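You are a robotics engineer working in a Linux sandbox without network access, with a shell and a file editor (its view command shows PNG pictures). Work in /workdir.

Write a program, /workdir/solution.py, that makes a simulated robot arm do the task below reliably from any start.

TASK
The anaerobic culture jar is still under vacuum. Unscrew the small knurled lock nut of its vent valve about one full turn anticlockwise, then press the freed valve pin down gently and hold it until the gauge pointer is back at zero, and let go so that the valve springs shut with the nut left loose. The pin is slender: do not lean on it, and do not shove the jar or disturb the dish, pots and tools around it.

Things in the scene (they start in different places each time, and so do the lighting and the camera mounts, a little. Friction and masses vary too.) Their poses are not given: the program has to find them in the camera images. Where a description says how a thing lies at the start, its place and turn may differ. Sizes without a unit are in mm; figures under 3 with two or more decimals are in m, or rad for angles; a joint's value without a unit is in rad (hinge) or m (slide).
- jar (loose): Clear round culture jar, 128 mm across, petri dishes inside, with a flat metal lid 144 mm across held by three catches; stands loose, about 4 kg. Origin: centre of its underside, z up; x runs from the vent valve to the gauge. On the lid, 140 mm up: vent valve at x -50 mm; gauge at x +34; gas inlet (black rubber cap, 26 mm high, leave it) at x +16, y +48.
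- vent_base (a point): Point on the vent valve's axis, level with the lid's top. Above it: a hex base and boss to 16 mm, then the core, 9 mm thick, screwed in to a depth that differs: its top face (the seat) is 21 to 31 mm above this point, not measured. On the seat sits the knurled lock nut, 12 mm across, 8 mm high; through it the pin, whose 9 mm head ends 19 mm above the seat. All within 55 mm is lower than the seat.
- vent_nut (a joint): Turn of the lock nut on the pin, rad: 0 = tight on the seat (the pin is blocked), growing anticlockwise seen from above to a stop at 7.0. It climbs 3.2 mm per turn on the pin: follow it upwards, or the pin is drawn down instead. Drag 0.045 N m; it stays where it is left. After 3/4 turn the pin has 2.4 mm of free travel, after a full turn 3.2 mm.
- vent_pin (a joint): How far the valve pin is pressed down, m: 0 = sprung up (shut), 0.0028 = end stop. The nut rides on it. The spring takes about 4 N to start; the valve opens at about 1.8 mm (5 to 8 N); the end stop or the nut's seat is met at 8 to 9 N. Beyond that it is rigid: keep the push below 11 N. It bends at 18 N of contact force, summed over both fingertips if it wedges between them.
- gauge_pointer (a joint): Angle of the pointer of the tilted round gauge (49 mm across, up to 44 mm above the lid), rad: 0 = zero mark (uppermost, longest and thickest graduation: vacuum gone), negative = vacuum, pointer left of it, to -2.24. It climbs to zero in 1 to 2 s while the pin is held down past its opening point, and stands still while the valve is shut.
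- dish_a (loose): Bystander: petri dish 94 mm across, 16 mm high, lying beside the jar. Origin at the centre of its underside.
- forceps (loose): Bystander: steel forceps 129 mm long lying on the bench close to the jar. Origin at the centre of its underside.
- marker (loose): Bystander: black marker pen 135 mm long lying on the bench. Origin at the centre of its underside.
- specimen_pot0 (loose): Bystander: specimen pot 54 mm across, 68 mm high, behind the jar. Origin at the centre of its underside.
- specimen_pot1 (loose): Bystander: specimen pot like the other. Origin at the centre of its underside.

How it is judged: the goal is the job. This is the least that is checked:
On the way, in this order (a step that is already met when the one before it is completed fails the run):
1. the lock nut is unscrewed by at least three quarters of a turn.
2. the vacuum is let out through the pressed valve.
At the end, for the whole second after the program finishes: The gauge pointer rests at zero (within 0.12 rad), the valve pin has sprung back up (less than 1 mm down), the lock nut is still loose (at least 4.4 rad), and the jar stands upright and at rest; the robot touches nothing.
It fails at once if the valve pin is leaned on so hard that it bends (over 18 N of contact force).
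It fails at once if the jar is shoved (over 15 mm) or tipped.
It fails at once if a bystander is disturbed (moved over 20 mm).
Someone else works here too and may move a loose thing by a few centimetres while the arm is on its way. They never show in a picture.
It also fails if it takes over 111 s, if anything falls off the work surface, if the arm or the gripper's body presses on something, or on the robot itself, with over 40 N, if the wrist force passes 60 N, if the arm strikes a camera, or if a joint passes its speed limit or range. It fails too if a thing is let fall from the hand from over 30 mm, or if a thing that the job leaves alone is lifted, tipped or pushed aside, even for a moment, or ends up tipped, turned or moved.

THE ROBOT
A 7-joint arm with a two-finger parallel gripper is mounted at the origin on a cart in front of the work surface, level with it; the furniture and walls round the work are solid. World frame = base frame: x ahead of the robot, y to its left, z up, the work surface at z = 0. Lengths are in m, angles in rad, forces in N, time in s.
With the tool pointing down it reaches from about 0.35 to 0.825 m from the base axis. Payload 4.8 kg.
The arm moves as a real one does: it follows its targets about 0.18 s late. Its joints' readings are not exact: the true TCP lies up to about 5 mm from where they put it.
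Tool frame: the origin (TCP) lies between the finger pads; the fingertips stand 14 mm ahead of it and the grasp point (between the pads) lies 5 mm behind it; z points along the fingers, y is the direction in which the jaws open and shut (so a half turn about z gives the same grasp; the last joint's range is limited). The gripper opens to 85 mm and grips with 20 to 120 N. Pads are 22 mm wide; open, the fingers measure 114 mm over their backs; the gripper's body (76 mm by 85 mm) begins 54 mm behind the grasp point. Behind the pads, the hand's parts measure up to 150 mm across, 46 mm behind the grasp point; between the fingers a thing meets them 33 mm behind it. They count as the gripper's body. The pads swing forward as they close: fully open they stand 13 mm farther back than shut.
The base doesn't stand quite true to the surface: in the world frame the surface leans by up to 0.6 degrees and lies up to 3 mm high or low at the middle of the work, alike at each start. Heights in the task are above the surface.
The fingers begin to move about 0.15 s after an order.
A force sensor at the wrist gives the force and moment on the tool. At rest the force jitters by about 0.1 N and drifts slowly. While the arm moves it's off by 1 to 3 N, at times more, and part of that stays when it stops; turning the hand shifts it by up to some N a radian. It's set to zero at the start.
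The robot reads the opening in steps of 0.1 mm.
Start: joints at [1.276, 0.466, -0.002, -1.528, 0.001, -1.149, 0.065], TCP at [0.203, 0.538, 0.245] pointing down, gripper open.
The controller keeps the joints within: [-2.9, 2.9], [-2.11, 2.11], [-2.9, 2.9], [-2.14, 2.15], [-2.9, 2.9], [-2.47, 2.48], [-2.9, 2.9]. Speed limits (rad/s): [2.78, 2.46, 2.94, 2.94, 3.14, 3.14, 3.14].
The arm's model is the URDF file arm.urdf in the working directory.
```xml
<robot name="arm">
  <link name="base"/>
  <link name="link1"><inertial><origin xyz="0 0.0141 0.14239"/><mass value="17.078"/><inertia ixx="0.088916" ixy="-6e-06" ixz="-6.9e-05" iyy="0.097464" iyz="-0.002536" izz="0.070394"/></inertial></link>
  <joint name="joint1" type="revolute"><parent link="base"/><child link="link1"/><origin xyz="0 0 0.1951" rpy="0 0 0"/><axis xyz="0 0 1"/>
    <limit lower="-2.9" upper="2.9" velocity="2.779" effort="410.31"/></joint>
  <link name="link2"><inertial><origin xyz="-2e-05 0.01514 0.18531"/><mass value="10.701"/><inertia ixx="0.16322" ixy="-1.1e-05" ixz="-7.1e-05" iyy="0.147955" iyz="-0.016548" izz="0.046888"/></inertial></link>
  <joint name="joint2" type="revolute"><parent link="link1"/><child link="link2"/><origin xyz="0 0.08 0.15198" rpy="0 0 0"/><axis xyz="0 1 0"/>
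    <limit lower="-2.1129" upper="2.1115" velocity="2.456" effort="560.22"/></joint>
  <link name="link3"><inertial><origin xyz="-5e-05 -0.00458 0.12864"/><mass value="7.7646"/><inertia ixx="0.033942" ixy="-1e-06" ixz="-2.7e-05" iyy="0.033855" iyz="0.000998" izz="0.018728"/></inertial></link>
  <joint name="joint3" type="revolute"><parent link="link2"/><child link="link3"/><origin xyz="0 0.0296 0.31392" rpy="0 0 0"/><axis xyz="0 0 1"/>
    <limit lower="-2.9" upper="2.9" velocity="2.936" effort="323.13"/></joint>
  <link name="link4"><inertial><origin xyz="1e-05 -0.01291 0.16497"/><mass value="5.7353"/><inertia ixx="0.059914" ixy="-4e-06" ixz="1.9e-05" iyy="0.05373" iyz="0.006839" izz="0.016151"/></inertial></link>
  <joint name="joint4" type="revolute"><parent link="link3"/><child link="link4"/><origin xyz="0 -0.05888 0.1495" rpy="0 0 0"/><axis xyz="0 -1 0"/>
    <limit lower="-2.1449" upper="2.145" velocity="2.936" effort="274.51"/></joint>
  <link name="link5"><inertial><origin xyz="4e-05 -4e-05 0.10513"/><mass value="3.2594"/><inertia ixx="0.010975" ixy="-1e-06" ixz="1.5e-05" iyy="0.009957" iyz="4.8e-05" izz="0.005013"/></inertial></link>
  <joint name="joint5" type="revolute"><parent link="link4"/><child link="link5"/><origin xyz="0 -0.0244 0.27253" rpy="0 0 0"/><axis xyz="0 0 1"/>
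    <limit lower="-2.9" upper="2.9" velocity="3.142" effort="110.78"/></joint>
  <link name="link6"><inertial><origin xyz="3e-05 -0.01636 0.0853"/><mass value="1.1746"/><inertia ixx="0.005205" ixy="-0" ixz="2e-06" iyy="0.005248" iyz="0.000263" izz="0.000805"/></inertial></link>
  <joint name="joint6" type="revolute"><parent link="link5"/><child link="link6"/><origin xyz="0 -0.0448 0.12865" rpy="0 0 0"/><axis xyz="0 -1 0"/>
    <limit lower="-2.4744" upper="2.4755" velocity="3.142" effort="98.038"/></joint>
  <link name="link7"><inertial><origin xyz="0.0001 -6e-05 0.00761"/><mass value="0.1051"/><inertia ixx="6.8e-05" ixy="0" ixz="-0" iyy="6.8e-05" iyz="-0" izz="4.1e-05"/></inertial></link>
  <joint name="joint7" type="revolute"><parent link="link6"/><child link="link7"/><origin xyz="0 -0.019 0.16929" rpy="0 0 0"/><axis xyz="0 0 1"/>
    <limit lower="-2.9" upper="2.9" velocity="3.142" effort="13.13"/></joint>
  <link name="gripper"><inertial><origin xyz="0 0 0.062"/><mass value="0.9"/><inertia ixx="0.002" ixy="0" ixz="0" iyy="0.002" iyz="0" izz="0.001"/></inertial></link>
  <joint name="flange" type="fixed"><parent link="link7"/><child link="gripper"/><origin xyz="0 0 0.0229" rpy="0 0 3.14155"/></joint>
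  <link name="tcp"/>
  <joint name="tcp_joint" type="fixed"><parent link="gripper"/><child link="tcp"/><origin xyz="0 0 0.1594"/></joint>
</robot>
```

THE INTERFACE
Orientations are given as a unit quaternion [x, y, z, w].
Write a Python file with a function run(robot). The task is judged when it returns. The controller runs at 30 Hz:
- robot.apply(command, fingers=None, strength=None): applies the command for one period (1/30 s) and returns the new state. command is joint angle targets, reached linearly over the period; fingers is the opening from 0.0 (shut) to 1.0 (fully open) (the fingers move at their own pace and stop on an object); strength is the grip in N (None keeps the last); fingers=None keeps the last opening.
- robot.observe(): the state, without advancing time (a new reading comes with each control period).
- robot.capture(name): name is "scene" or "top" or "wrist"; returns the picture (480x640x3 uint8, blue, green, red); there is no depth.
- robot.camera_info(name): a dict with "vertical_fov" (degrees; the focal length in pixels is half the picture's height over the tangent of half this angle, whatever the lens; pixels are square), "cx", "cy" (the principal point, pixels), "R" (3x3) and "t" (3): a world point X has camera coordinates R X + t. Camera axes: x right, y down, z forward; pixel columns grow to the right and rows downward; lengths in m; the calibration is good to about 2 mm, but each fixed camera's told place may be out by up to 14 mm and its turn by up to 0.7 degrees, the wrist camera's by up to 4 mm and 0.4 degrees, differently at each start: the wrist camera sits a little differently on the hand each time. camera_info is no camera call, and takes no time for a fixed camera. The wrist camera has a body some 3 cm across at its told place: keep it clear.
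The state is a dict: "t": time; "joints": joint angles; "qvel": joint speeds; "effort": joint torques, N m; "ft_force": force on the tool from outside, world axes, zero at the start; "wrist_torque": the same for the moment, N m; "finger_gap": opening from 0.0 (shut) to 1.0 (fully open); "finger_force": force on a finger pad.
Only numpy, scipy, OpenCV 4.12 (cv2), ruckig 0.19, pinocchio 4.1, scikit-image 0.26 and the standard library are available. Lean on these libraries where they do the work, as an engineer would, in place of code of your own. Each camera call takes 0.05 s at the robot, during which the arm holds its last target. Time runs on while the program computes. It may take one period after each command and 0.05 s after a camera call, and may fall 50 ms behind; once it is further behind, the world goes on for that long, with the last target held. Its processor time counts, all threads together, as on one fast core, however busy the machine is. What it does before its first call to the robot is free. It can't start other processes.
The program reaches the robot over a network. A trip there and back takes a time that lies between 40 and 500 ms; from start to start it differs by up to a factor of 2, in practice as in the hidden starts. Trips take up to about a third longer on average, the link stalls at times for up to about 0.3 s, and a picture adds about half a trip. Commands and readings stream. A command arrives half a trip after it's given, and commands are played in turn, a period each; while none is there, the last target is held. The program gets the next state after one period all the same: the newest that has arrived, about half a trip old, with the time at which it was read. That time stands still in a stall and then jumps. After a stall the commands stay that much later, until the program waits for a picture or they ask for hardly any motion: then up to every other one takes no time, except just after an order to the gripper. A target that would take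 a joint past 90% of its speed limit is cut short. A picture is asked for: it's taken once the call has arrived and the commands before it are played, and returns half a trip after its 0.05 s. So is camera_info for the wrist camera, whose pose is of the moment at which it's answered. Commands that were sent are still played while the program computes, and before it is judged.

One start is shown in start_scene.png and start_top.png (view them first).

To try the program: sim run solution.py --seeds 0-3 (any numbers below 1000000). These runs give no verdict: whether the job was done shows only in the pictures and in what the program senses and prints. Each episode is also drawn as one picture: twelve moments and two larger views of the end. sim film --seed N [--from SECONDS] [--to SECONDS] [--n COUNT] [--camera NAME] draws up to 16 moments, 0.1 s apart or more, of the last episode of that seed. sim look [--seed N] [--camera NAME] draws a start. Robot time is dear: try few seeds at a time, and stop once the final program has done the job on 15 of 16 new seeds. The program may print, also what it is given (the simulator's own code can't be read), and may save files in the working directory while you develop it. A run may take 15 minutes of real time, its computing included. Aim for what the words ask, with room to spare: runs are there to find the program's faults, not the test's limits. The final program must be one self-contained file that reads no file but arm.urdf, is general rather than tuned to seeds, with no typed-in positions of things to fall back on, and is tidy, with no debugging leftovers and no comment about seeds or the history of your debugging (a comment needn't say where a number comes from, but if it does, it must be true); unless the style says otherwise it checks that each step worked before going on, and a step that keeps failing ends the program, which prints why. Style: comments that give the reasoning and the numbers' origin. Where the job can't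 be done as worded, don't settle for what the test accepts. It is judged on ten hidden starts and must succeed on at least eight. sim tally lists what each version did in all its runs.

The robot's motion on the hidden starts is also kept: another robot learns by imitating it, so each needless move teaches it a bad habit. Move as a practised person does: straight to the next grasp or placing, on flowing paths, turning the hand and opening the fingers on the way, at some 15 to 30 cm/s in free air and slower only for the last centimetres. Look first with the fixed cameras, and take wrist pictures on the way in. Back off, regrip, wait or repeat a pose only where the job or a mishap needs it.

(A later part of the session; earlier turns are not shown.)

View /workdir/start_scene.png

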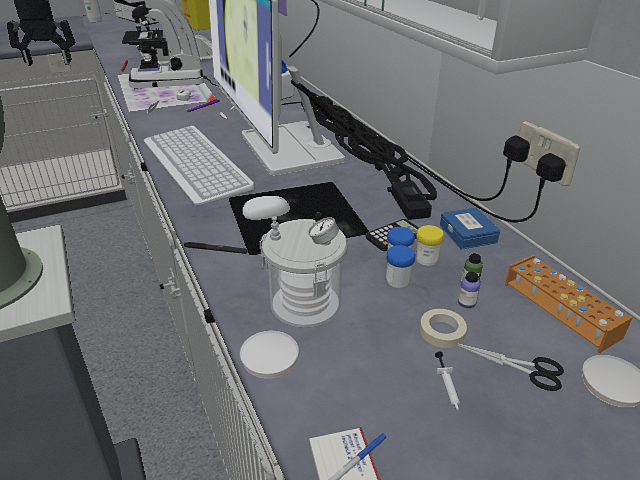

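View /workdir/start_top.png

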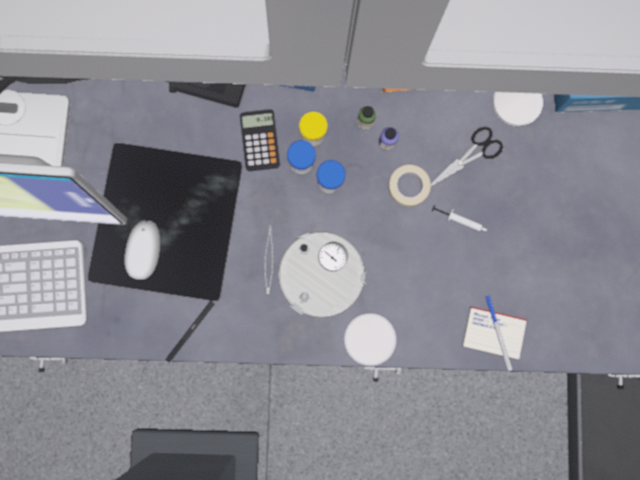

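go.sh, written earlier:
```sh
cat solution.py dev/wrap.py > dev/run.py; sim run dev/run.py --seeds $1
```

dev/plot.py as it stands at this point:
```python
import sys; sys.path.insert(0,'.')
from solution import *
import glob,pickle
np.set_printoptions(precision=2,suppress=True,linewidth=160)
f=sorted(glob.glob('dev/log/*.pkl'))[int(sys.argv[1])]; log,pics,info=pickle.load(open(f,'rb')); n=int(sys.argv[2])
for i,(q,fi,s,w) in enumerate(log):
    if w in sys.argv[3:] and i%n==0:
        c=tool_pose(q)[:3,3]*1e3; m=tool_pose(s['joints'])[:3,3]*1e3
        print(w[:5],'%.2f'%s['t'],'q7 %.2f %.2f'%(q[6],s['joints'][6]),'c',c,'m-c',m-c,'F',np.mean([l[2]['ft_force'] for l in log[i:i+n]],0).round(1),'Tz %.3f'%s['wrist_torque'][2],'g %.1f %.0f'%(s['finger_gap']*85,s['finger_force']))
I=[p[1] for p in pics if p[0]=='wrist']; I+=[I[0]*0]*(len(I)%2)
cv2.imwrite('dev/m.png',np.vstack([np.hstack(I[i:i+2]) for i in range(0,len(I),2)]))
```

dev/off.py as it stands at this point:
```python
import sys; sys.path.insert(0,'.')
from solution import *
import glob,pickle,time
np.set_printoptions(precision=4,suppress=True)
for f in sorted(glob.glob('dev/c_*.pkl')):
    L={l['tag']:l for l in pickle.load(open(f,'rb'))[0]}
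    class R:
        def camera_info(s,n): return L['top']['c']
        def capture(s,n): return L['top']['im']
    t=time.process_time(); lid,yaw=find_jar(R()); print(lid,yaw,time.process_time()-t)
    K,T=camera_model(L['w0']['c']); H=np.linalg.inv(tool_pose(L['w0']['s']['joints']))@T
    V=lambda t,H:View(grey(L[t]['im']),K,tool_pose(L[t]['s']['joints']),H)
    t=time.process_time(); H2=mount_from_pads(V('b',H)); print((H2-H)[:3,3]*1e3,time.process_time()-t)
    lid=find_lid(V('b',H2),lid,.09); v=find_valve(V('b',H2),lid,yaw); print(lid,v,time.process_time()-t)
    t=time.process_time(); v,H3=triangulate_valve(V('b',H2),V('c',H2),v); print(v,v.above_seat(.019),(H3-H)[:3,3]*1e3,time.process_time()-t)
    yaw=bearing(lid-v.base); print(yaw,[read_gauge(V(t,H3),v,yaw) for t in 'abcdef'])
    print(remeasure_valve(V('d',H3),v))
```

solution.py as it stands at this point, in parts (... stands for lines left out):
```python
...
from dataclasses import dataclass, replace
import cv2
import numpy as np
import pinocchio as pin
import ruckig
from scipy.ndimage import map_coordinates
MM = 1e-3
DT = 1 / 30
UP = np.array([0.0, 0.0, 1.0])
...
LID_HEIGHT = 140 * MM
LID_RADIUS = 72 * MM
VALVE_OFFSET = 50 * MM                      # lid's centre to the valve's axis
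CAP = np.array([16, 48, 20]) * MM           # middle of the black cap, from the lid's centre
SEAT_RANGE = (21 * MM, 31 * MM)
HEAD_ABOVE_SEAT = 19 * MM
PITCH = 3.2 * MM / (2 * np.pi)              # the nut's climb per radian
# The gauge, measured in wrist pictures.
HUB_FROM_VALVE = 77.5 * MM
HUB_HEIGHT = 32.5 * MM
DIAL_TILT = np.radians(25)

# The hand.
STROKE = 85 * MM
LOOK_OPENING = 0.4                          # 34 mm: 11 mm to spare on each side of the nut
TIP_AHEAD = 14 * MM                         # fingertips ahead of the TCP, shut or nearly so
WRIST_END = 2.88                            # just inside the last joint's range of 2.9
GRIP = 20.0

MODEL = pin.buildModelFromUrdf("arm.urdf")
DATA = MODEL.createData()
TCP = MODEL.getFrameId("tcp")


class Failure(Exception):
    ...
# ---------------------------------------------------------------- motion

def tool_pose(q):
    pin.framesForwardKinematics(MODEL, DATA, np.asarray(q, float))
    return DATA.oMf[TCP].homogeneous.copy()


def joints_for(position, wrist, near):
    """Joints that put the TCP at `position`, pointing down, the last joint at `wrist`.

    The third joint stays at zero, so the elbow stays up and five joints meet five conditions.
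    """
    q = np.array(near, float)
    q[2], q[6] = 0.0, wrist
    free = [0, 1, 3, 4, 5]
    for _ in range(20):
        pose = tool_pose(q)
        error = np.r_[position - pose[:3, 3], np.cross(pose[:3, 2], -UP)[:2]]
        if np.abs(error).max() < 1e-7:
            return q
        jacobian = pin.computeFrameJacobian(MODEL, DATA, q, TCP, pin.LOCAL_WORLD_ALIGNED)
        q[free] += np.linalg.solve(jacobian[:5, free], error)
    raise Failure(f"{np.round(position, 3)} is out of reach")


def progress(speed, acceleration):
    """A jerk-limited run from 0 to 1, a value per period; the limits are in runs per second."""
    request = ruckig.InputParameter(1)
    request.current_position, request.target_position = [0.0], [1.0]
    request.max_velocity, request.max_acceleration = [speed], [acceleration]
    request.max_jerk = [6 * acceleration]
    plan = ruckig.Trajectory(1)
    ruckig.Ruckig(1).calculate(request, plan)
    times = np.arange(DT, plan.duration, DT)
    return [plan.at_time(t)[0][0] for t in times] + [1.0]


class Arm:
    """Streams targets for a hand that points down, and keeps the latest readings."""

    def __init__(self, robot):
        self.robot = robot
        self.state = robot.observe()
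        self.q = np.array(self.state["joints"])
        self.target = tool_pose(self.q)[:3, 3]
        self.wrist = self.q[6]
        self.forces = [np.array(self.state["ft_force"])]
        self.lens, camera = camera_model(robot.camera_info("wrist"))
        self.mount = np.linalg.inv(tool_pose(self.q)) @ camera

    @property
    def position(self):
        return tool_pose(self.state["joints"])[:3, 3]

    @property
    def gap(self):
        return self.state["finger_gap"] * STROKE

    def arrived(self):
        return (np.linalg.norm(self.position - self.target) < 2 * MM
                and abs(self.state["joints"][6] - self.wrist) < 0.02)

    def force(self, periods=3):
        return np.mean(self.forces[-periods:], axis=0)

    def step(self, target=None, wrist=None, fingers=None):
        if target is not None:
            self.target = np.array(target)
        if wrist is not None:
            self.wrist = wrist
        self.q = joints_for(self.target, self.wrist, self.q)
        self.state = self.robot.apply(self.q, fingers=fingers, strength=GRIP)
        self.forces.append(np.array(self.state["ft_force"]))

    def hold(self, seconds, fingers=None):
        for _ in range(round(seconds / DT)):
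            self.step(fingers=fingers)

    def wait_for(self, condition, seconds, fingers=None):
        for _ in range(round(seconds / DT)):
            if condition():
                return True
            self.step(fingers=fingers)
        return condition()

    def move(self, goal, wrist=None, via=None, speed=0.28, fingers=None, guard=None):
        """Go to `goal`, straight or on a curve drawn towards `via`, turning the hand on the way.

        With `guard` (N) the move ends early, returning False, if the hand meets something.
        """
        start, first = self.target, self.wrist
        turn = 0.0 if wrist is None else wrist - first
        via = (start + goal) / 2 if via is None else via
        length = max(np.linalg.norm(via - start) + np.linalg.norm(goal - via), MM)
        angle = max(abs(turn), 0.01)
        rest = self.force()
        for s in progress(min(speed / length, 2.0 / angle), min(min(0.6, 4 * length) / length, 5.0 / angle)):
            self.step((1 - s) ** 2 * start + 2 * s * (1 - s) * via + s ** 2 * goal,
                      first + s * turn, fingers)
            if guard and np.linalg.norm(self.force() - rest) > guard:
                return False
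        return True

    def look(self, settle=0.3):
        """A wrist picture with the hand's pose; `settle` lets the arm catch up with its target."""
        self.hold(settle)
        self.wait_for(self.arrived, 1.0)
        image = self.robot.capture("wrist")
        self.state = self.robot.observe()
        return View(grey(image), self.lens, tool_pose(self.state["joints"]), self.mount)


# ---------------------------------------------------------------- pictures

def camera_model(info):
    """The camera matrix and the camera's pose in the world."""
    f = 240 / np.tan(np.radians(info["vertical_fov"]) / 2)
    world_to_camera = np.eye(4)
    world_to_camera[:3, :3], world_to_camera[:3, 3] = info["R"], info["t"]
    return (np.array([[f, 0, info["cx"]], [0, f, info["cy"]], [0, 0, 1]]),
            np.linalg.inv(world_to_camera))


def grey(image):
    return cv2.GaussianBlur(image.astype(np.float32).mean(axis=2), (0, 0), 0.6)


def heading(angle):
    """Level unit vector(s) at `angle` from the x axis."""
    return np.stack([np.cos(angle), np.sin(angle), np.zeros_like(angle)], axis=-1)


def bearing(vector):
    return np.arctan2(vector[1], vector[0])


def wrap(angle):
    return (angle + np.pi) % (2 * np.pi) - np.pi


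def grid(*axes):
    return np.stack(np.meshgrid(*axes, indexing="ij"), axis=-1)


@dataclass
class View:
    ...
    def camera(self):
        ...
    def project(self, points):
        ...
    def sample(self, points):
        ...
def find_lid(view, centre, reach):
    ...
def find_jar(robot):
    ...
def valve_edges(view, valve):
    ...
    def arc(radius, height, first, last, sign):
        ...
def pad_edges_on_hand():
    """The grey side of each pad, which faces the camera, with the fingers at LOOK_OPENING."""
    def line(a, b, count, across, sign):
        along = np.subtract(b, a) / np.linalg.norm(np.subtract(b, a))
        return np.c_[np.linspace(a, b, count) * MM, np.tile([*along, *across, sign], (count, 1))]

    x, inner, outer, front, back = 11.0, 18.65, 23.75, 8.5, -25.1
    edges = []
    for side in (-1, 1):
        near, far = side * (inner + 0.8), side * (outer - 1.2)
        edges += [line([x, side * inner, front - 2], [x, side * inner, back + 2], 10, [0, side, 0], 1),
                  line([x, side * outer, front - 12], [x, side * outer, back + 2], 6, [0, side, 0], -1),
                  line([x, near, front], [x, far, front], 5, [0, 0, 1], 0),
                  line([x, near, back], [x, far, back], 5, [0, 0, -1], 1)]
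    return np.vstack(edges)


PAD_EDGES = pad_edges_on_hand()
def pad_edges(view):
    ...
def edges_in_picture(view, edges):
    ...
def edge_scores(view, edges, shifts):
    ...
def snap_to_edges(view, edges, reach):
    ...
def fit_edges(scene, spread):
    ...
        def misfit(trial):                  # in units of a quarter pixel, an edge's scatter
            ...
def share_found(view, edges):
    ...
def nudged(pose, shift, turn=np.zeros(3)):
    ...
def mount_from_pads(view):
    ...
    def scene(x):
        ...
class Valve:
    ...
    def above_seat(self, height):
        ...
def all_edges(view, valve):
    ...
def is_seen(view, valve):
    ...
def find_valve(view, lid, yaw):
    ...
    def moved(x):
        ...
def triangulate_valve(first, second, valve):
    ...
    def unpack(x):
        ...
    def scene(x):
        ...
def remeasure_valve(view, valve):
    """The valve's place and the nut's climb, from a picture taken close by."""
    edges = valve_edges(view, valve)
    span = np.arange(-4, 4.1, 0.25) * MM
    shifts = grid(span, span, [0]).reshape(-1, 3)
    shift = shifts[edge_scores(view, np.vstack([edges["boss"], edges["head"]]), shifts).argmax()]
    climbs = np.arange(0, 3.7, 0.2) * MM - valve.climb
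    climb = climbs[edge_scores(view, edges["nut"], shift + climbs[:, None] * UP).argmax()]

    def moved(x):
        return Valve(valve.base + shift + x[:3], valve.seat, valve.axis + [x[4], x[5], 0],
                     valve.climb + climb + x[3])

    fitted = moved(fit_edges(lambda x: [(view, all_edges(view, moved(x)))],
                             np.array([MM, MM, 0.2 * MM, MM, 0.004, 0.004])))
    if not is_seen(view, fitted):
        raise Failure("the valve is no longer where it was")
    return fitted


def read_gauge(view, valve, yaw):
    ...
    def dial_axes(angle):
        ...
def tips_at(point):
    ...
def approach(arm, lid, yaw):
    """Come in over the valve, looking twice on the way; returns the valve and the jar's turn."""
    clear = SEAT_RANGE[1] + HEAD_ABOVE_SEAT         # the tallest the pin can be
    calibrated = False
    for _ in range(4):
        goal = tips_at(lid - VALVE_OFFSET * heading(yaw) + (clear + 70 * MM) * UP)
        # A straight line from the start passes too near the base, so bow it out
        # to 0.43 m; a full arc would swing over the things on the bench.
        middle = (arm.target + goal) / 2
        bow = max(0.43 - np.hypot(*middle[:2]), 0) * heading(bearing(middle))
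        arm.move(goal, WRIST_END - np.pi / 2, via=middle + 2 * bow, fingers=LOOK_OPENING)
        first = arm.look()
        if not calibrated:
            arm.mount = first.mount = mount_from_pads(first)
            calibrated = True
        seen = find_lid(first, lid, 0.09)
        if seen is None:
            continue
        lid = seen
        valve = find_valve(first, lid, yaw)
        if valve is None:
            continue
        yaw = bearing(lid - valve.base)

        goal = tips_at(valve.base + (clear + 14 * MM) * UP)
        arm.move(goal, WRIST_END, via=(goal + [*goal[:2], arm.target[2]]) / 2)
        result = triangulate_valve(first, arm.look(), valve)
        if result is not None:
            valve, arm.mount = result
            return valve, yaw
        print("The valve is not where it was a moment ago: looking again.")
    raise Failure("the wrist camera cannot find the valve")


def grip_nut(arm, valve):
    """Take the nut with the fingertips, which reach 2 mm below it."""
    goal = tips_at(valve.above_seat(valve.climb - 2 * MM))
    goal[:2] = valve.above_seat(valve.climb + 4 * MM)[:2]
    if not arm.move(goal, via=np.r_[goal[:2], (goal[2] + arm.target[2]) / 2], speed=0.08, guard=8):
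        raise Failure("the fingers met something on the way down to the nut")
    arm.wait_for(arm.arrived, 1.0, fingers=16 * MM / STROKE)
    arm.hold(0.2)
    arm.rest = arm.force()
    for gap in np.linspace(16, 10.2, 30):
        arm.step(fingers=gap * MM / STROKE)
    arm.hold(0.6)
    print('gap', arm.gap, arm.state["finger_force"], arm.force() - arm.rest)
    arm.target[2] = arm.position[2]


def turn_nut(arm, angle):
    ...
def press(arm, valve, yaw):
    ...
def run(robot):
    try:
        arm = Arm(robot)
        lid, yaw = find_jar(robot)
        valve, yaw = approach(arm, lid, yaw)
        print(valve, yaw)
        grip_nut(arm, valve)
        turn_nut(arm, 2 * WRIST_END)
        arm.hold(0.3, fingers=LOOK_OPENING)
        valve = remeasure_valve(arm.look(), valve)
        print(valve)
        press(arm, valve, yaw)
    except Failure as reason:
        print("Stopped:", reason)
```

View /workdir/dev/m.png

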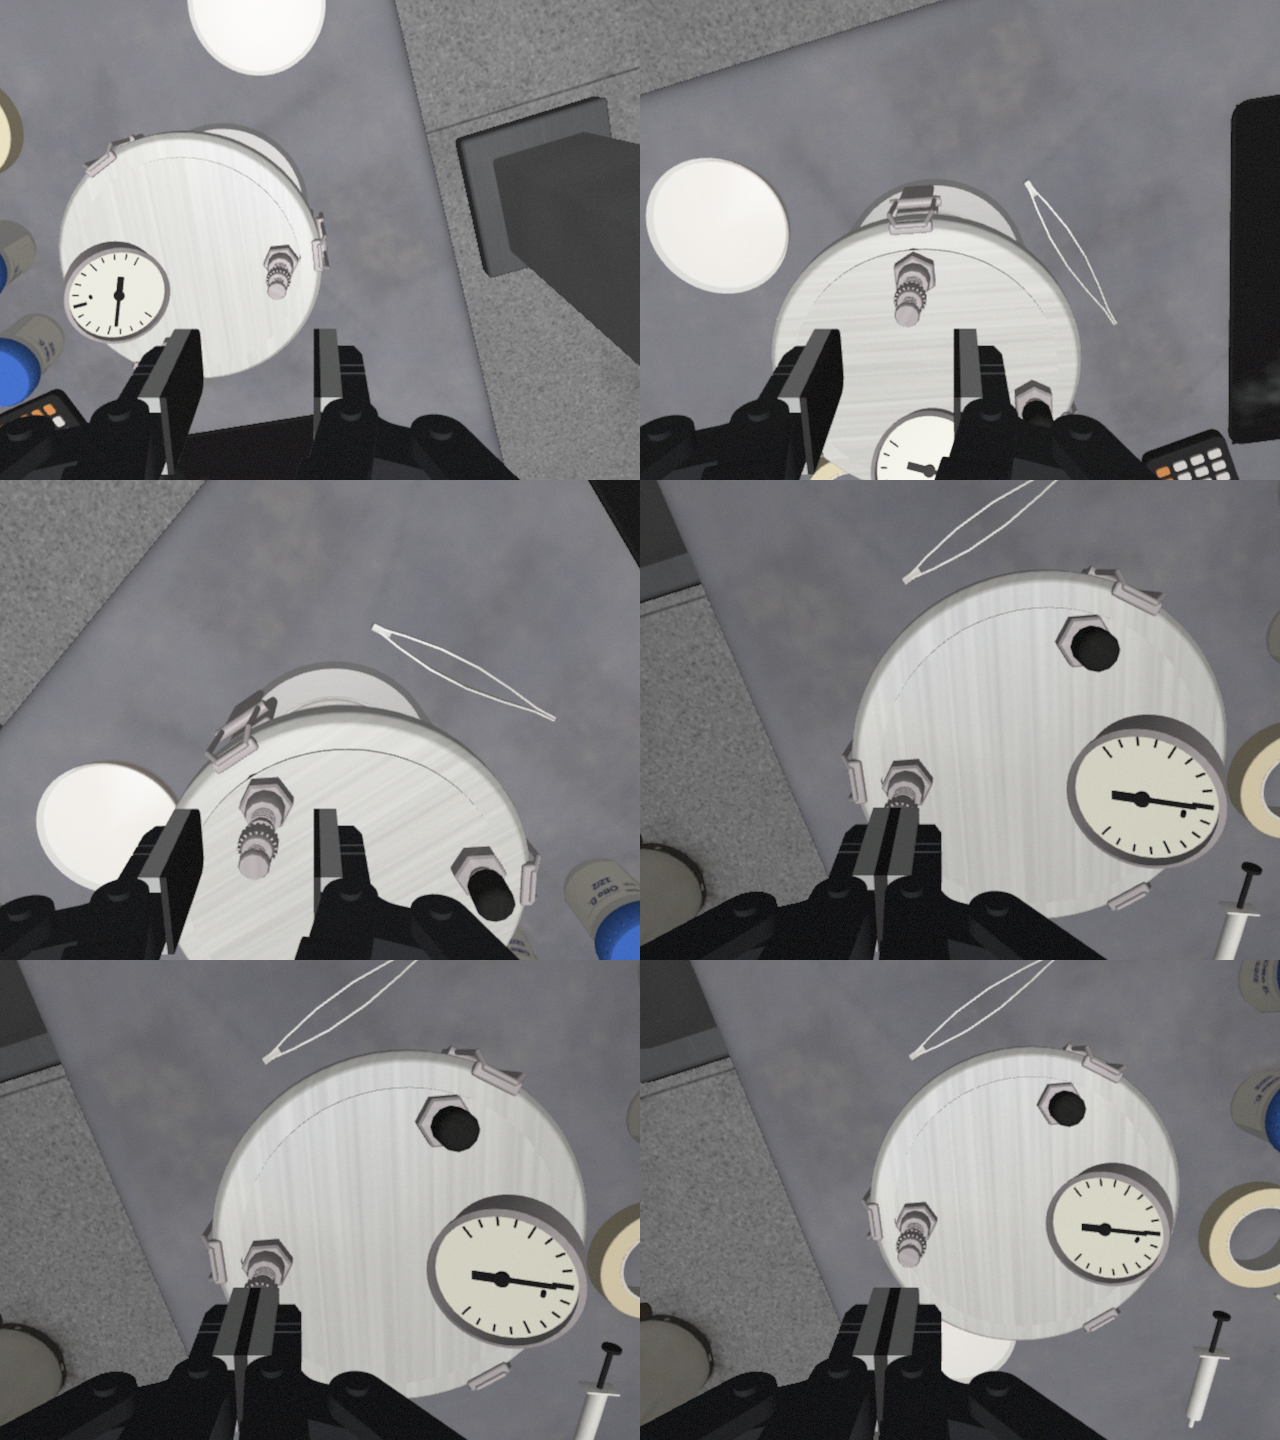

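```bash
cd /workdir; cat > dev/jp.py <<'E'
import sys; sys.path.insert(0,'.')
from solution import *
import glob,pickle
f=sorted(glob.glob('dev/log/*.pkl'))[int(sys.argv[1])]; log,pics,info=pickle.load(open(f,'rb')); t0,t1=map(float,sys.argv[2:4])
L=[l for l in log if t0<l[2]['t']<t1]; t=np.array([l[2]['t'] for l in L]); C=np.array([l[0] for l in L]); Q=np.array([l[2]['joints'] for l in L]); E=np.array([l[2]['effort'] for l in L]); F=np.array([l[2]['ft_force'] for l in L])
G=np.array([pin.computeGeneralizedGravity(MODEL,DATA,q).copy() for q in Q])
def panel(ys,name,lim=None,H=135,W=1400):
    im=np.full((H,W,3),255,np.uint8); lo,hi=lim or (min(y.min() for y in ys),max(y.max() for y in ys))
    X=lambda t:((t-t0)/(t1-t0)*W)
    for k in range(int(t0)+1,int(t1)+1): cv2.line(im,(int(X(k)),0),(int(X(k)),H),(225,)*3); cv2.putText(im,str(k),(int(X(k)),H-3),0,.35,(120,)*3)
    for y,c in zip(ys,[(255,0,0),(0,0,255),(0,150,0)]): cv2.polylines(im,[np.c_[X(t),(H-5-(y-lo)/(hi-lo+1e-9)*(H-10)).clip(-9,H+9)].astype(np.int32)],False,c,1,cv2.LINE_AA)
    cv2.putText(im,'%s %.2f..%.2f'%(name,lo,hi),(3,12),0,.45,(0,0,0)); im[-1]=0; return im
P=[]
for j in (0,1,3,5):
    P.append(panel([(C[:,j]-C[0,j])*1e3,(Q[:,j]-C[0,j])*1e3],'q%d mrad'%(j+1))); P.append(panel([E[:,j]-G[:,j]],'eff-g'))
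P.append(panel(list(F.T),'F'))
cv2.imwrite('dev/m.png',np.vstack(P))
E
python3 dev/jp.py -1 8.6 17.2; cp dev/m.png dev/m2.png; python3 dev/jp.py -1 18.7 33.3
```

View /workdir/dev/m2.png

View /workdir/dev/m.png

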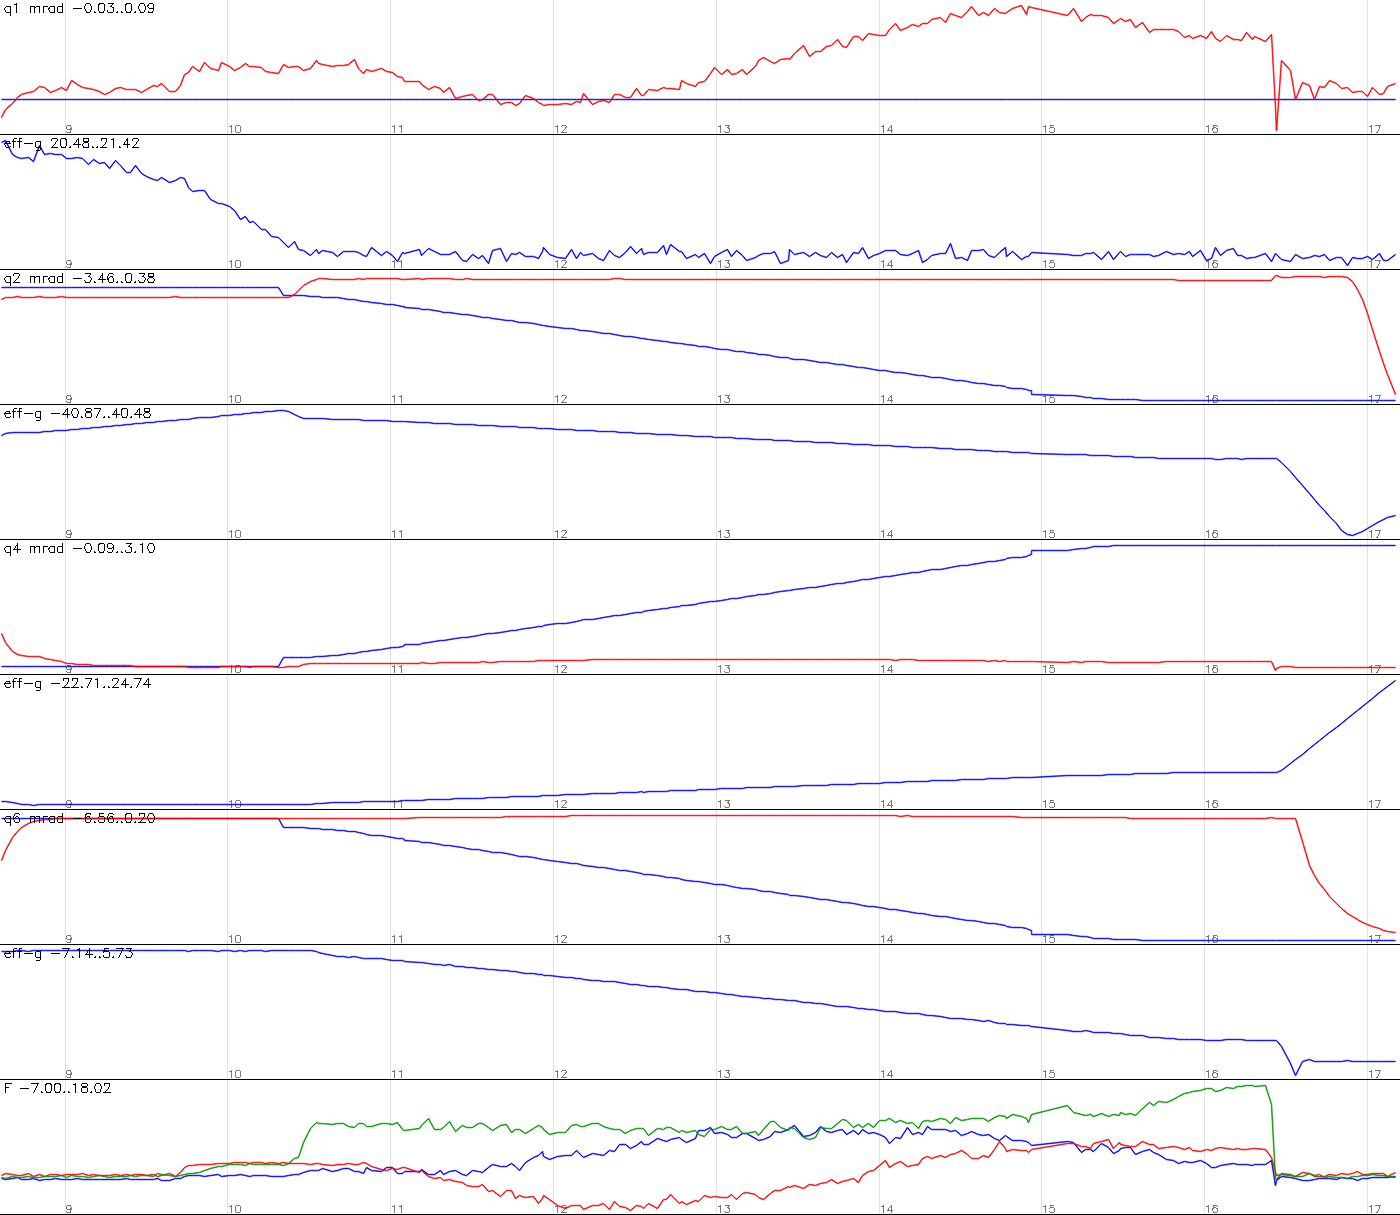

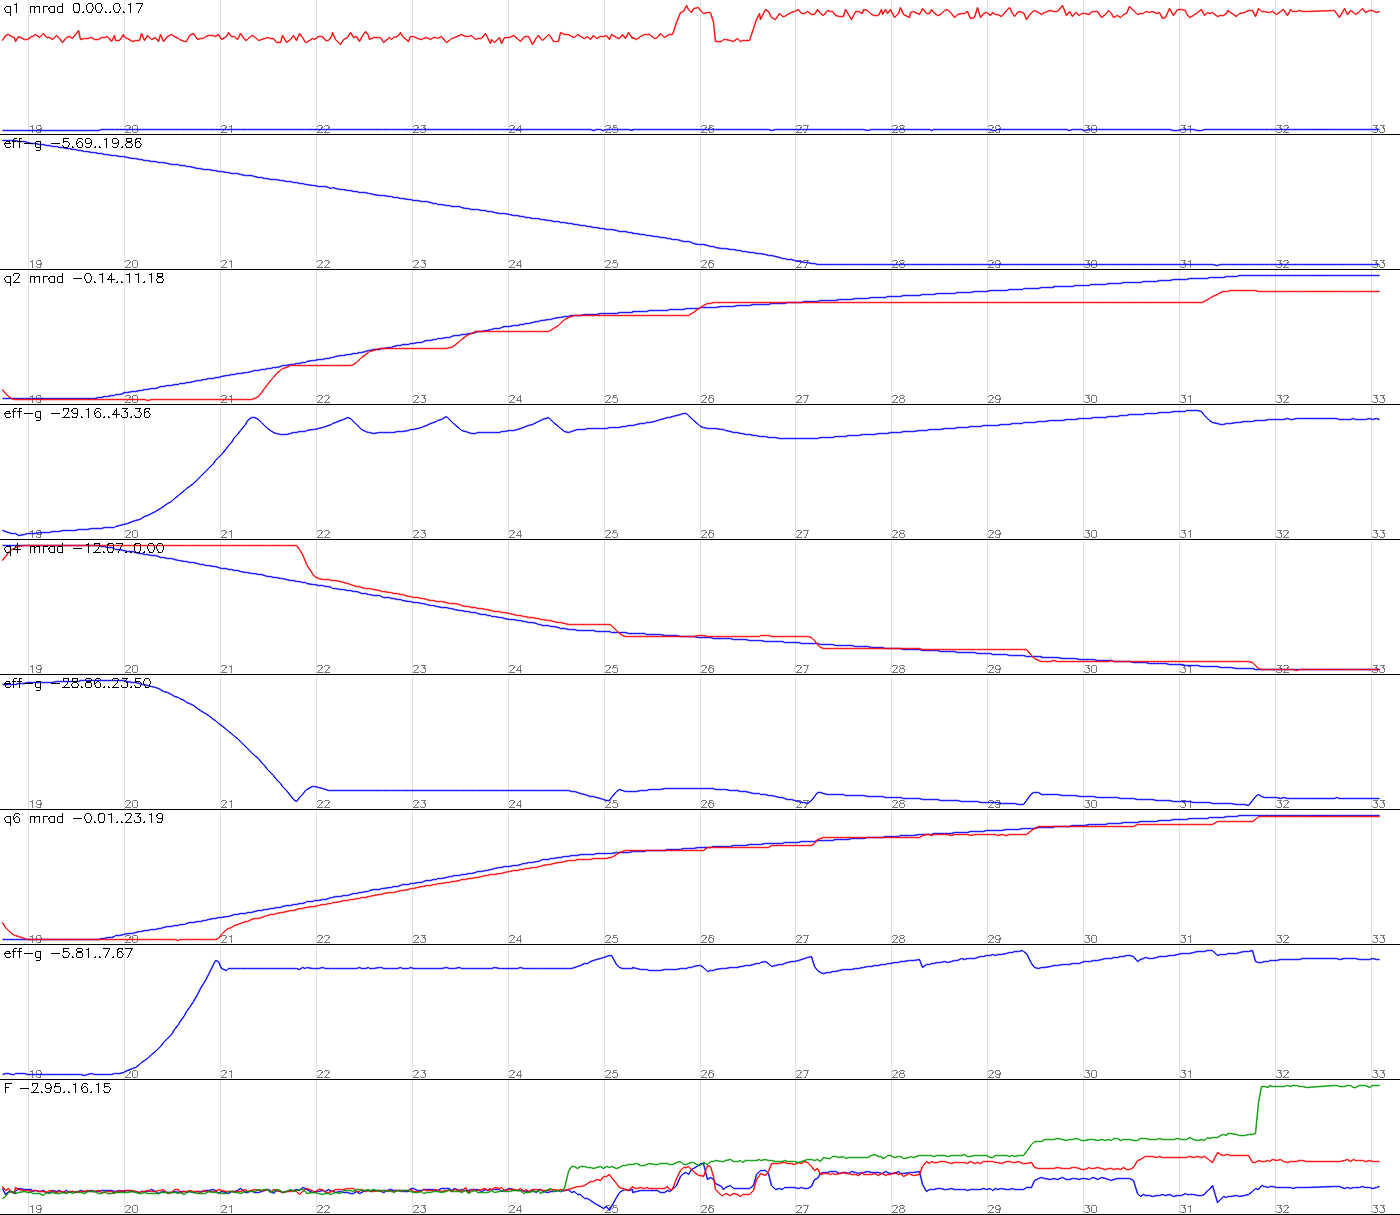

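```bash
cd /workdir; python3 - <<'E'
s=open('solution.py').read()
def between(a,b,new):
    global s
    i=s.index(a); j=s.index(b,i) if b else len(s); s=s[:i]+new+s[j:]
between("def joints_for","def progress",'''def joints_for(position, near, fine=False):
    """Joints like `near` that put the TCP at `position`.

    Normally five joints also keep the hand pointing down; the third stays at zero, elbow up.
    With `fine` only base, elbow and wrist pitch move, and the hand may lean a little.
    """
    q = np.array(near, float)
    if not fine:
        q[2] = 0.0
    free = [0, 3, 5] if fine else [0, 1, 3, 4, 5]
    for _ in range(20):
        pose = tool_pose(q)
        error = np.r_[position - pose[:3, 3], np.cross(pose[:3, 2], -UP)][:len(free)]
        if np.abs(error).max() < 1e-7:
            return q
        jacobian = pin.computeFrameJacobian(MODEL, DATA, q, TCP, pin.LOCAL_WORLD_ALIGNED)
        q[free] += np.linalg.solve(jacobian[:len(free), free], error)
    raise Failure(f"{np.round(position, 3)} is out of reach")


''')
between("class Arm:","# ---------------------------------------------------------------- pictures",'''class Arm:
    """Streams targets for a hand that points down, and keeps the latest readings.

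    The joints have much friction. At a crawl the shoulder moves the hand in jerks of about
    0.7 mm, too coarse for this valve, while elbow and wrist slide evenly. So the few
    millimetres in contact are made without the shoulder: see `lock_shoulder` and `creep`.
    """

    def __init__(self, robot):
        self.robot = robot
        self.state = robot.observe()
        self.q = np.array(self.state["joints"])
        self.forces = [np.array(self.state["ft_force"])]
        self.lens, camera = camera_model(robot.camera_info("wrist"))
        self.mount = np.linalg.inv(tool_pose(self.q)) @ camera

    @property
    def target(self):
        return tool_pose(self.q)[:3, 3]

    @property
    def position(self):
        return tool_pose(self.state["joints"])[:3, 3]

    @property
    def speed(self):
        ahead = tool_pose(self.state["joints"] + DT * np.array(self.state["qvel"]))
        return np.linalg.norm(ahead[:3, 3] - self.position) / DT

    @property
    def gap(self):
        return self.state["finger_gap"] * STROKE

    def force(self, periods=3):
        return np.mean(self.forces[-periods:], axis=0)

    def arrived(self, within=1.5 * MM):
        return (np.linalg.norm(self.position - self.target) < within
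                and abs(self.state["joints"][6] - self.q[6]) < 0.02)

    def step(self, gap=None):
        fingers = None if gap is None else gap / STROKE
        self.state = self.robot.apply(self.q, fingers=fingers, strength=GRIP)
        self.forces.append(np.array(self.state["ft_force"]))

    def hold(self, seconds, gap=None):
        for _ in range(round(seconds / DT)):
            self.step(gap)

    def wait_for(self, condition, seconds, gap=None):
        for _ in range(round(seconds / DT)):
            self.step(gap)
            if condition():
                return True
        return False

    def move(self, goal, wrist=None, via=None, speed=0.28, gap=None, guard=None):
        """Go to `goal`, straight or on a curve drawn towards `via`, turning the hand on the way.

        With `guard` (N) the move ends early, returning False, if the hand meets something.
        """
        start, first = self.target, self.q[6]
        turn = 0.0 if wrist is None else wrist - first
        via = (start + goal) / 2 if via is None else via
        length = max(np.linalg.norm(via - start) + np.linalg.norm(goal - via), MM)
        angle = max(abs(turn), 0.01)
        upright = joints_for(start, self.q)
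        lean = self.q - upright             # left by creeping; taken out gradually
        rest = self.force()
        # Short moves brake more softly, or the arm overshoots by a millimetre.
        for s in progress(min(speed / length, 2.0 / angle), min(0.6 / length, 5.0 / angle, 5.0)):
            upright = joints_for((1 - s) ** 2 * start + 2 * s * (1 - s) * via + s ** 2 * goal, upright)
            upright[6] = first + s * turn
            self.q = upright + (1 - s) * lean
            self.step(gap)
            if guard and np.linalg.norm(self.force() - rest) > guard:
                return False
        return True

    def lock_shoulder(self):
        """Aim the joints that `creep` leaves alone at where they are, so that they stay stuck."""
        target = self.target
        self.q[[1, 2, 4]] = np.array(self.state["joints"])[[1, 2, 4]]
        self.q = joints_for(target, self.q, fine=True)

    def creep(self, height, gap=None):
        """One period with the TCP aimed at `height`, straight above or below its target."""
        self.q = joints_for(np.r_[self.target[:2], height], self.q, fine=True)
        self.step(gap)

    def look(self):
        """A wrist picture, with the hand's pose; taken again if the arm was still drifting."""
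        for _ in range(4):
            image = self.robot.capture("wrist")
            self.state = self.robot.observe()
            if self.speed < 5 * MM:
                break
            self.hold(0.1)
        return View(grey(image), self.lens, tool_pose(self.state["joints"]), self.mount)


''')
s=s.replace("LOOK_OPENING = 0.4                          # 34 mm: 11 mm to spare on each side of the nut","LOOK_GAP = 34 * MM                          # 11 mm to spare on each side of the nut").replace("at LOOK_OPENING","at LOOK_GAP")
s=s.replace("TIP_AHEAD = 14 * MM                         # fingertips ahead of the TCP, shut or nearly so","TIP_AHEAD = 13.2 * MM                       # shut fingertips ahead of the TCP, as felt on the pin")
s=s.replace('''        return Valve(valve.base + shift + x[:3], valve.seat, valve.axis + [x[4], x[5], 0],''','''        return Valve(valve.base + shift + x[:3], valve.seat + x[6], valve.axis + [x[4], x[5], 0],''').replace("MM, 0.004, 0.004])","MM, 0.004, 0.004, 0.5 * MM])")
s=s.replace("fingers=LOOK_OPENING)\n        first = arm.look()","gap=LOOK_GAP)\n        arm.wait_for(lambda: arm.arrived(3 * MM), 2.0)\n        first = arm.look()")
s=s.replace("        result = triangulate_valve","        arm.wait_for(arm.arrived, 2.0)\n        result = triangulate_valve")
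between("def grip_nut",None,'''def grip_nut(arm, valve, wrist):
    """Take the nut with the fingertips, which reach just below it; returns the force at rest."""
    height = tips_at(valve.above_seat(valve.climb - 1.5 * MM))[2]
    goal = np.r_[valve.above_seat(valve.climb + 4 * MM)[:2], height - TAKE_UP]
    via = np.r_[goal[:2], (goal[2] + arm.target[2]) / 2]
    if not arm.move(goal, wrist, via, speed=0.1, guard=8):
        raise Failure("the fingers met something on the way down to the nut")
    arm.wait_for(lambda: arm.arrived() and arm.speed < 4 * MM, 2.0, gap=NEAR_GAP)

    # In contact the joints would stay stuck for the whole of the nut's climb if they had
    # to reverse for it. So the hand has gone a little too low, and starts upwards now.
    arm.lock_shoulder()
    arm.creep(height)
    arm.wait_for(lambda: arm.position[2] > height - 0.5 * MM, 2.5)
    rest = arm.force()
    for gap in np.linspace(NEAR_GAP, GRIP_GAP, 12):
        arm.step(gap)
    if not arm.wait_for(lambda: arm.state["finger_force"] > 10 and arm.gap < 12 * MM, 2.0):
        raise Failure("the fingers did not close on the nut")
    return rest


def unscrew(arm, valve):
    """Turn the nut by the last joint's whole range; returns the valve as seen afterwards."""
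    for _ in range(3):
        angle = 2 * WRIST_END - valve.climb / PITCH
        rest = grip_nut(arm, valve, angle - WRIST_END)
        height = arm.target[2]
        for s in progress(1.8 / angle, 4.0 / angle):
            arm.q[6] = (1 - s) * angle - WRIST_END
            arm.creep(height + s * angle * PITCH)
            if np.linalg.norm(arm.force() - rest) > 25:
                arm.hold(0.5, gap=LOOK_GAP)
                raise Failure("the hand drags the jar as it turns")
        arm.hold(0.15)                      # the arm lags more than the fingers do
        arm.wait_for(lambda: arm.gap > LOOK_GAP - 5 * MM, 2.0, gap=LOOK_GAP)
        valve = replace(remeasure_valve(arm.look(), valve), seat=valve.seat)
        print(f"The nut has climbed {valve.climb / MM:.2f} mm: {valve.climb / PITCH / (2 * np.pi):.2f} turn.")
        if valve.climb > ENOUGH_CLIMB:
            return valve
    raise Failure("the nut keeps slipping between the fingers")


def move_over_pin(arm, valve, yaw):
    """Bring the shut fingertips to just above the pin, with the gauge in the camera's view."""
    head = tips_at(valve.above_seat(HEAD_ABOVE_SEAT))
    camera = bearing(tool_pose(arm.q)[:3, 0])
    arm.move(head + 8 * MM * UP, arm.q[6] + (camera - yaw - np.radians(85)) % (2 * np.pi), gap=2 * NEAR_GAP)
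    if not arm.wait_for(lambda: arm.position[2] > head[2] + 4 * MM, 2.0):
        raise Failure("the hand did not rise clear of the pin")
    arm.move(head + 2.5 * MM * UP, gap=0.0)
    arm.wait_for(lambda: arm.arrived(MM) and arm.speed < 3 * MM and arm.gap < MM, 2.0)
    arm.lock_shoulder()
    return head[2]


def vent(arm, valve, yaw):
    """Press the pin past its opening point and hold it there until the pointer is at zero."""
    expected = move_over_pin(arm, valve, yaw)
    rest = arm.force(5)[2]

    def push():
        return arm.force(2)[2] - rest

    # The force comes too late to stop on. Instead the target is never put further below
    # the lowest height felt to be free than the pin can travel: whatever the delay,
    # the hand ends between the valve's opening point and its end stop.
    free = arm.position[2]
    for _ in range(round(8 / DT)):
        if push() < TOUCH:
            free = arm.position[2]
        elif push() > MAX_PUSH or (arm.target[2] < free - PRESS_DEPTH + 0.01 * MM and arm.speed < MM):
            break
        if free < expected - 4 * MM:
            raise Failure("the fingertips did not meet the pin")
        arm.creep(max(arm.target[2] - CREEP_SPEED * DT, free - PRESS_DEPTH))
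    print('touch', (free - expected) / MM)

    last = None
    for _ in range(12):
        if arm.wait_for(lambda: push() > MAX_PUSH + 2, 0.7):
            raise Failure("the pin is blocked")
        pointer = read_gauge(arm.look(), valve, yaw)
        depth = free - arm.position[2]
        print(arm.state['t'], pointer, depth / MM, push())
        if pointer is None:
            continue
        if pointer > -AT_ZERO:
            return
        if (last is not None and pointer < last + 0.05 or depth < 1.9 * MM) and depth < 2.4 * MM:
            arm.creep(arm.target[2] - 0.25 * MM)
        last = pointer
    raise Failure("the pointer does not return to zero")


def run(robot):
    arm = Arm(robot)
    try:
        lid, yaw = find_jar(robot)
        valve, yaw = approach(arm, lid, yaw)
        print(valve, yaw)
        valve = unscrew(arm, valve)
        print(valve)
        vent(arm, valve, yaw)
        arm.move(arm.target + 50 * MM * UP)
        arm.wait_for(arm.arrived, 2.0)
        view = arm.look()
        print(read_gauge(view, valve, yaw), remeasure_valve(view, valve))
    except Failure as reason:
        print("Stopped:", reason)
''')
s=s.replace("GRIP = 20.0\n",'''GRIP = 20.0                                 # N, the gripper's least

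# Turning the nut.
NEAR_GAP = 14.5 * MM                        # from here the fingers close slowly, so as not to knock
GRIP_GAP = 10.2 * MM                        # about 15 N on the nut, yet clear of the 9 mm pin head
TAKE_UP = 2 * MM                            # enough of a rise to break the joints loose upwards
ENOUGH_CLIMB = 2.65 * MM                    # a whole sweep gives 2.93 mm; less means it slipped

# Pressing the pin: it starts at 4 N, opens at 1.8 mm and stops at 2.8 mm and 8 to 9 N.
TOUCH = 2.0
MAX_PUSH = 9.5
PRESS_DEPTH = 2.45 * MM
CREEP_SPEED = 2.5 * MM
AT_ZERO = 0.04
''')
open('solution.py','w').write(s)
E
cat > dev/t4.py <<'E'
exec(open('dev/off.py').read().split("for f in")[0])
import solution
for f in sorted(glob.glob('dev/c_*.pkl')):
    L={l['tag']:l for l in pickle.load(open(f,'rb'))[0]}
    class R:
        def camera_info(s,n): return L['top']['c']
        def capture(s,n): return L['top']['im']
    lid,yaw=find_jar(R())
    K,T=camera_model(L['w0']['c']); H=np.linalg.inv(tool_pose(L['w0']['s']['joints']))@T
    V=lambda t,H:View(grey(L[t]['im']),K,tool_pose(L[t]['s']['joints']),H)
    H2=mount_from_pads(V('b',H)); lid=find_lid(V('b',H2),lid,.09); v=find_valve(V('b',H2),lid,yaw); v,H3=triangulate_valve(V('b',H2),V('c',H2),v); yaw=bearing(lid-v.base)
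    for tilt in (20,25,30,35):
        solution.DIAL_TILT=np.radians(tilt); print(tilt,np.array([read_gauge(V(t,H3),v,yaw) or 0 for t in 'abde']))
E
python3 dev/t4.py; sh dev/go.sh 3; python3 dev/plot.py -1 4 grip_nut unscrew vent move_over_pin
```

```text
20 [-1.4938 -1.4969 -1.4887 -1.4624]
25 [-1.4921 -1.4961 -1.4854 -1.4602]
30 [-1.4897 -1.502  -1.4955 -1.4732]
35 [-1.5091 -1.4997 -1.4778 -1.4682]
20 [-1.8013  0.      0.     -1.7603]
25 [-1.7998  0.      0.     -1.7634]
30 [-1.7992  0.     -1.7935 -1.7687]
35 [-1.8002  0.     -1.7989 -1.775 ]
seed 3: ran (25.32 s)
  peaks (forces smoothed over 0.04 s; joint_speed as a share of its limit): {'wrist_N': 10.72, 'joint_speed': 0.63}
  printed:
    Valve(base=array([ 0.5024, -0.3409,  0.1382]), seat=np.float64(0.024839906394977598), axis=array([-0.0073,  0.0033,  1.    ]), climb=0.0) -0.18756971674631645
    The nut has climbed 2.87 mm: 0.90 turn.
    Valve(base=array([ 0.5024, -0.341 ,  0.1381]), seat=np.float64(0.024839906394977598), axis=array([-0.0085,  0.0046,  1.    ]), climb=np.float64(0.0028695808568871234))
    touch 0.3122732738489731
    21.5417 -0.15319257433998387 2.356026063884381 8.318004488246162
    22.4833 0.06067635744596082 2.354720238863711 8.465765965610856
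    0.02162782744039151 Valve(base=array([ 0.5024, -0.341 ,  0.1382]), seat=np.float64(0.025048830748891422), axis=array([-0.0068,  0.0028,  1.    ]), climb=np.float64(0.0027550031931670004))
    dev/log/1799215329641.pkl
seed 3 drawn, picture: /workdir/pics/film_6_3.png
1 run
grip_ 8.97 q7 2.88 2.88 c [ 502.19 -340.77  172.74] m-c [-0.46  0.44  0.95] F [-0.3 -0.1 -0.6] Tz -0.007 g 33.9 0
grip_ 9.23 q7 2.88 2.88 c [ 502.19 -340.77  174.74] m-c [ 0.25  0.07 -2.03] F [-0.9 -0.1 -0.2] Tz 0.012 g 23.3 0
grip_ 9.37 q7 2.88 2.88 c [ 502.19 -340.77  174.74] m-c [ 0.27  0.06 -2.03] F [-0.9 -0.3 -0.1] Tz 0.013 g 14.4 0
grip_ 9.49 q7 2.88 2.88 c [ 502.19 -340.77  174.74] m-c [-0.74  0.65 -2.02] F [-0.8 -0.4  0.3] Tz 0.008 g 14.4 0
grip_ 9.63 q7 2.88 2.88 c [ 502.19 -340.77  174.74] m-c [-1.82  1.29 -2.02] F [-1.  -0.2 -0.1] Tz -0.001 g 14.4 0
grip_ 9.76 q7 2.88 2.88 c [ 502.19 -340.77  174.74] m-c [-1.84  1.3  -1.73] F [-0.6 -0.1  0.1] Tz 0.002 g 14.4 0
grip_ 9.88 q7 2.88 2.88 c [ 502.19 -340.77  174.74] m-c [-0.54  0.53 -0.66] F [-0.8 -0.5 -0. ] Tz -0.005 g 14.4 0
grip_ 10.03 q7 2.88 2.88 c [ 502.19 -340.77  174.74] m-c [-0.1   0.27 -0.25] F [-0.8 -0.  -0.1] Tz 0.013 g 14.4 0
grip_ 10.15 q7 2.88 2.88 c [ 502.19 -340.77  174.74] m-c [-0.09  0.25 -0.19] F [-0.8 -0.2 -0.1] Tz 0.005 g 14.4 0
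grip_ 10.30 q7 2.88 2.88 c [ 502.19 -340.77  174.74] m-c [ 0.03  0.19 -0.08] F [-0.9 -0.2 -0.3] Tz -0.001 g 14.1 0
grip_ 10.43 q7 2.88 2.88 c [ 502.19 -340.77  174.74] m-c [ 0.08  0.17 -0.04] F [-1.9 -2.6 -0.1] Tz 0.014 g 12.6 0
grip_ 10.56 q7 2.88 2.88 c [ 502.19 -340.77  174.74] m-c [0.09 0.06 0.02] F [-3.4 -5.1  0. ] Tz 0.021 g 11.2 7
unscr 14.56 q7 -2.88 -2.79 c [ 502.19 -340.77  177.68] m-c [ 0.12  0.04 -0.03] F [-2.9 -5.1 -0.4] Tz -0.026 g 10.6 15
unscr 14.70 q7 -2.88 -2.86 c [ 502.19 -340.77  177.68] m-c [0.12 0.04 0.01] F [-3.2 -4.5 -0.2] Tz -0.030 g 10.6 15
unscr 14.81 q7 -2.88 -2.87 c [ 502.19 -340.77  177.68] m-c [0.11 0.04 0.01] F [-2.6 -3.  -0.7] Tz -0.022 g 10.6 15
unscr 14.93 q7 -2.88 -2.88 c [ 502.19 -340.77  177.68] m-c [0.17 0.13 0.01] F [-0.8  0.1  0. ] Tz -0.004 g 16.4 0
unscr 14.93 q7 -2.88 -2.88 c [ 502.19 -340.77  177.68] m-c [0.17 0.13 0.01] F [-0.7 -0.  -0.1] Tz -0.004 g 16.4 0
move_ 16.66 q7 -1.83 -1.96 c [ 501.99 -340.77  203.15] m-c [-0.55  0.64 -6.1 ] F [-0.1 -0.7  0.2] Tz -0.002 g 29.0 0
move_ 16.79 q7 -1.83 -1.87 c [ 501.99 -340.77  203.15] m-c [-0.52  0.63 -3.91] F [-0.1  0.3 -0.8] Tz -0.002 g 29.0 0
move_ 17.99 q7 -1.83 -1.83 c [ 501.99 -340.77  197.65] m-c [ 2.43 -1.76  4.18] F [-0.1 -0.1 -0. ] Tz 0.002 g 0.0 0
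move_ 18.11 q7 -1.83 -1.83 c [ 501.99 -340.77  197.65] m-c [ 1.01 -0.91  1.66] F [ 0.2 -0.6 -0.3] Tz -0.008 g 0.0 0
move_ 18.24 q7 -1.83 -1.83 c [ 501.99 -340.77  197.65] m-c [ 0.06 -0.35  0.1 ] F [ 0.3 -0.2 -0. ] Tz -0.005 g 0.0 0
vent 20.65 q7 -1.83 -1.83 c [ 501.99 -340.77  193.01] m-c [-0.13 -0.24  0.1 ] F [-1.5  1.3  8.2] Tz 0.002 g -0.0 4
vent 20.79 q7 -1.83 -1.83 c [ 501.99 -340.77  193.01] m-c [-0.13 -0.25  0.1 ] F [-1.4  1.4  8.1] Tz -0.005 g -0.0 4
vent 20.93 q7 -1.83 -1.83 c [ 501.99 -340.77  193.01] m-c [-0.14 -0.24  0.09] F [-1.4  1.4  8.2] Tz -0.001 g -0.0 4
vent 21.06 q7 -1.83 -1.83 c [ 501.99 -340.77  193.01] m-c [-0.14 -0.24  0.09] F [-1.5  1.3  8.1] Tz 0.007 g -0.0 4
vent 21.18 q7 -1.83 -1.83 c [ 501.99 -340.77  193.01] m-c [-0.13 -0.24  0.1 ] F [-1.5  1.3  8.1] Tz -0.007 g -0.0 4
vent 21.57 q7 -1.83 -1.83 c [ 501.99 -340.77  193.01] m-c [-0.13 -0.25  0.1 ] F [-1.5  1.3  8.1] Tz 0.001 g -0.0 4
vent 21.71 q7 -1.83 -1.83 c [ 501.99 -340.77  193.01] m-c [-0.13 -0.24  0.1 ] F [-1.4  1.4  8.2] Tz 0.006 g -0.0 4
vent 21.83 q7 -1.83 -1.83 c [ 501.99 -340.77  193.01] m-c [-0.14 -0.24  0.09] F [-1.5  1.2  8.1] Tz 0.002 g -0.0 4
vent 21.98 q7 -1.83 -1.83 c [ 501.99 -340.77  193.01] m-c [-0.14 -0.25  0.1 ] F [-1.4  1.3  8.1] Tz -0.006 g -0.0 4
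vent 22.11 q7 -1.83 -1.83 c [ 501.99 -340.77  193.01] m-c [-0.13 -0.24  0.09] F [-1.4  1.3  8.2] Tz -0.003 g -0.0 4
vent 22.23 q7 -1.83 -1.83 c [ 501.99 -340.77  193.01] m-c [-0.13 -0.25  0.09] F [-1.4  1.4  8.3] Tz 0.002 g -0.0 4
```

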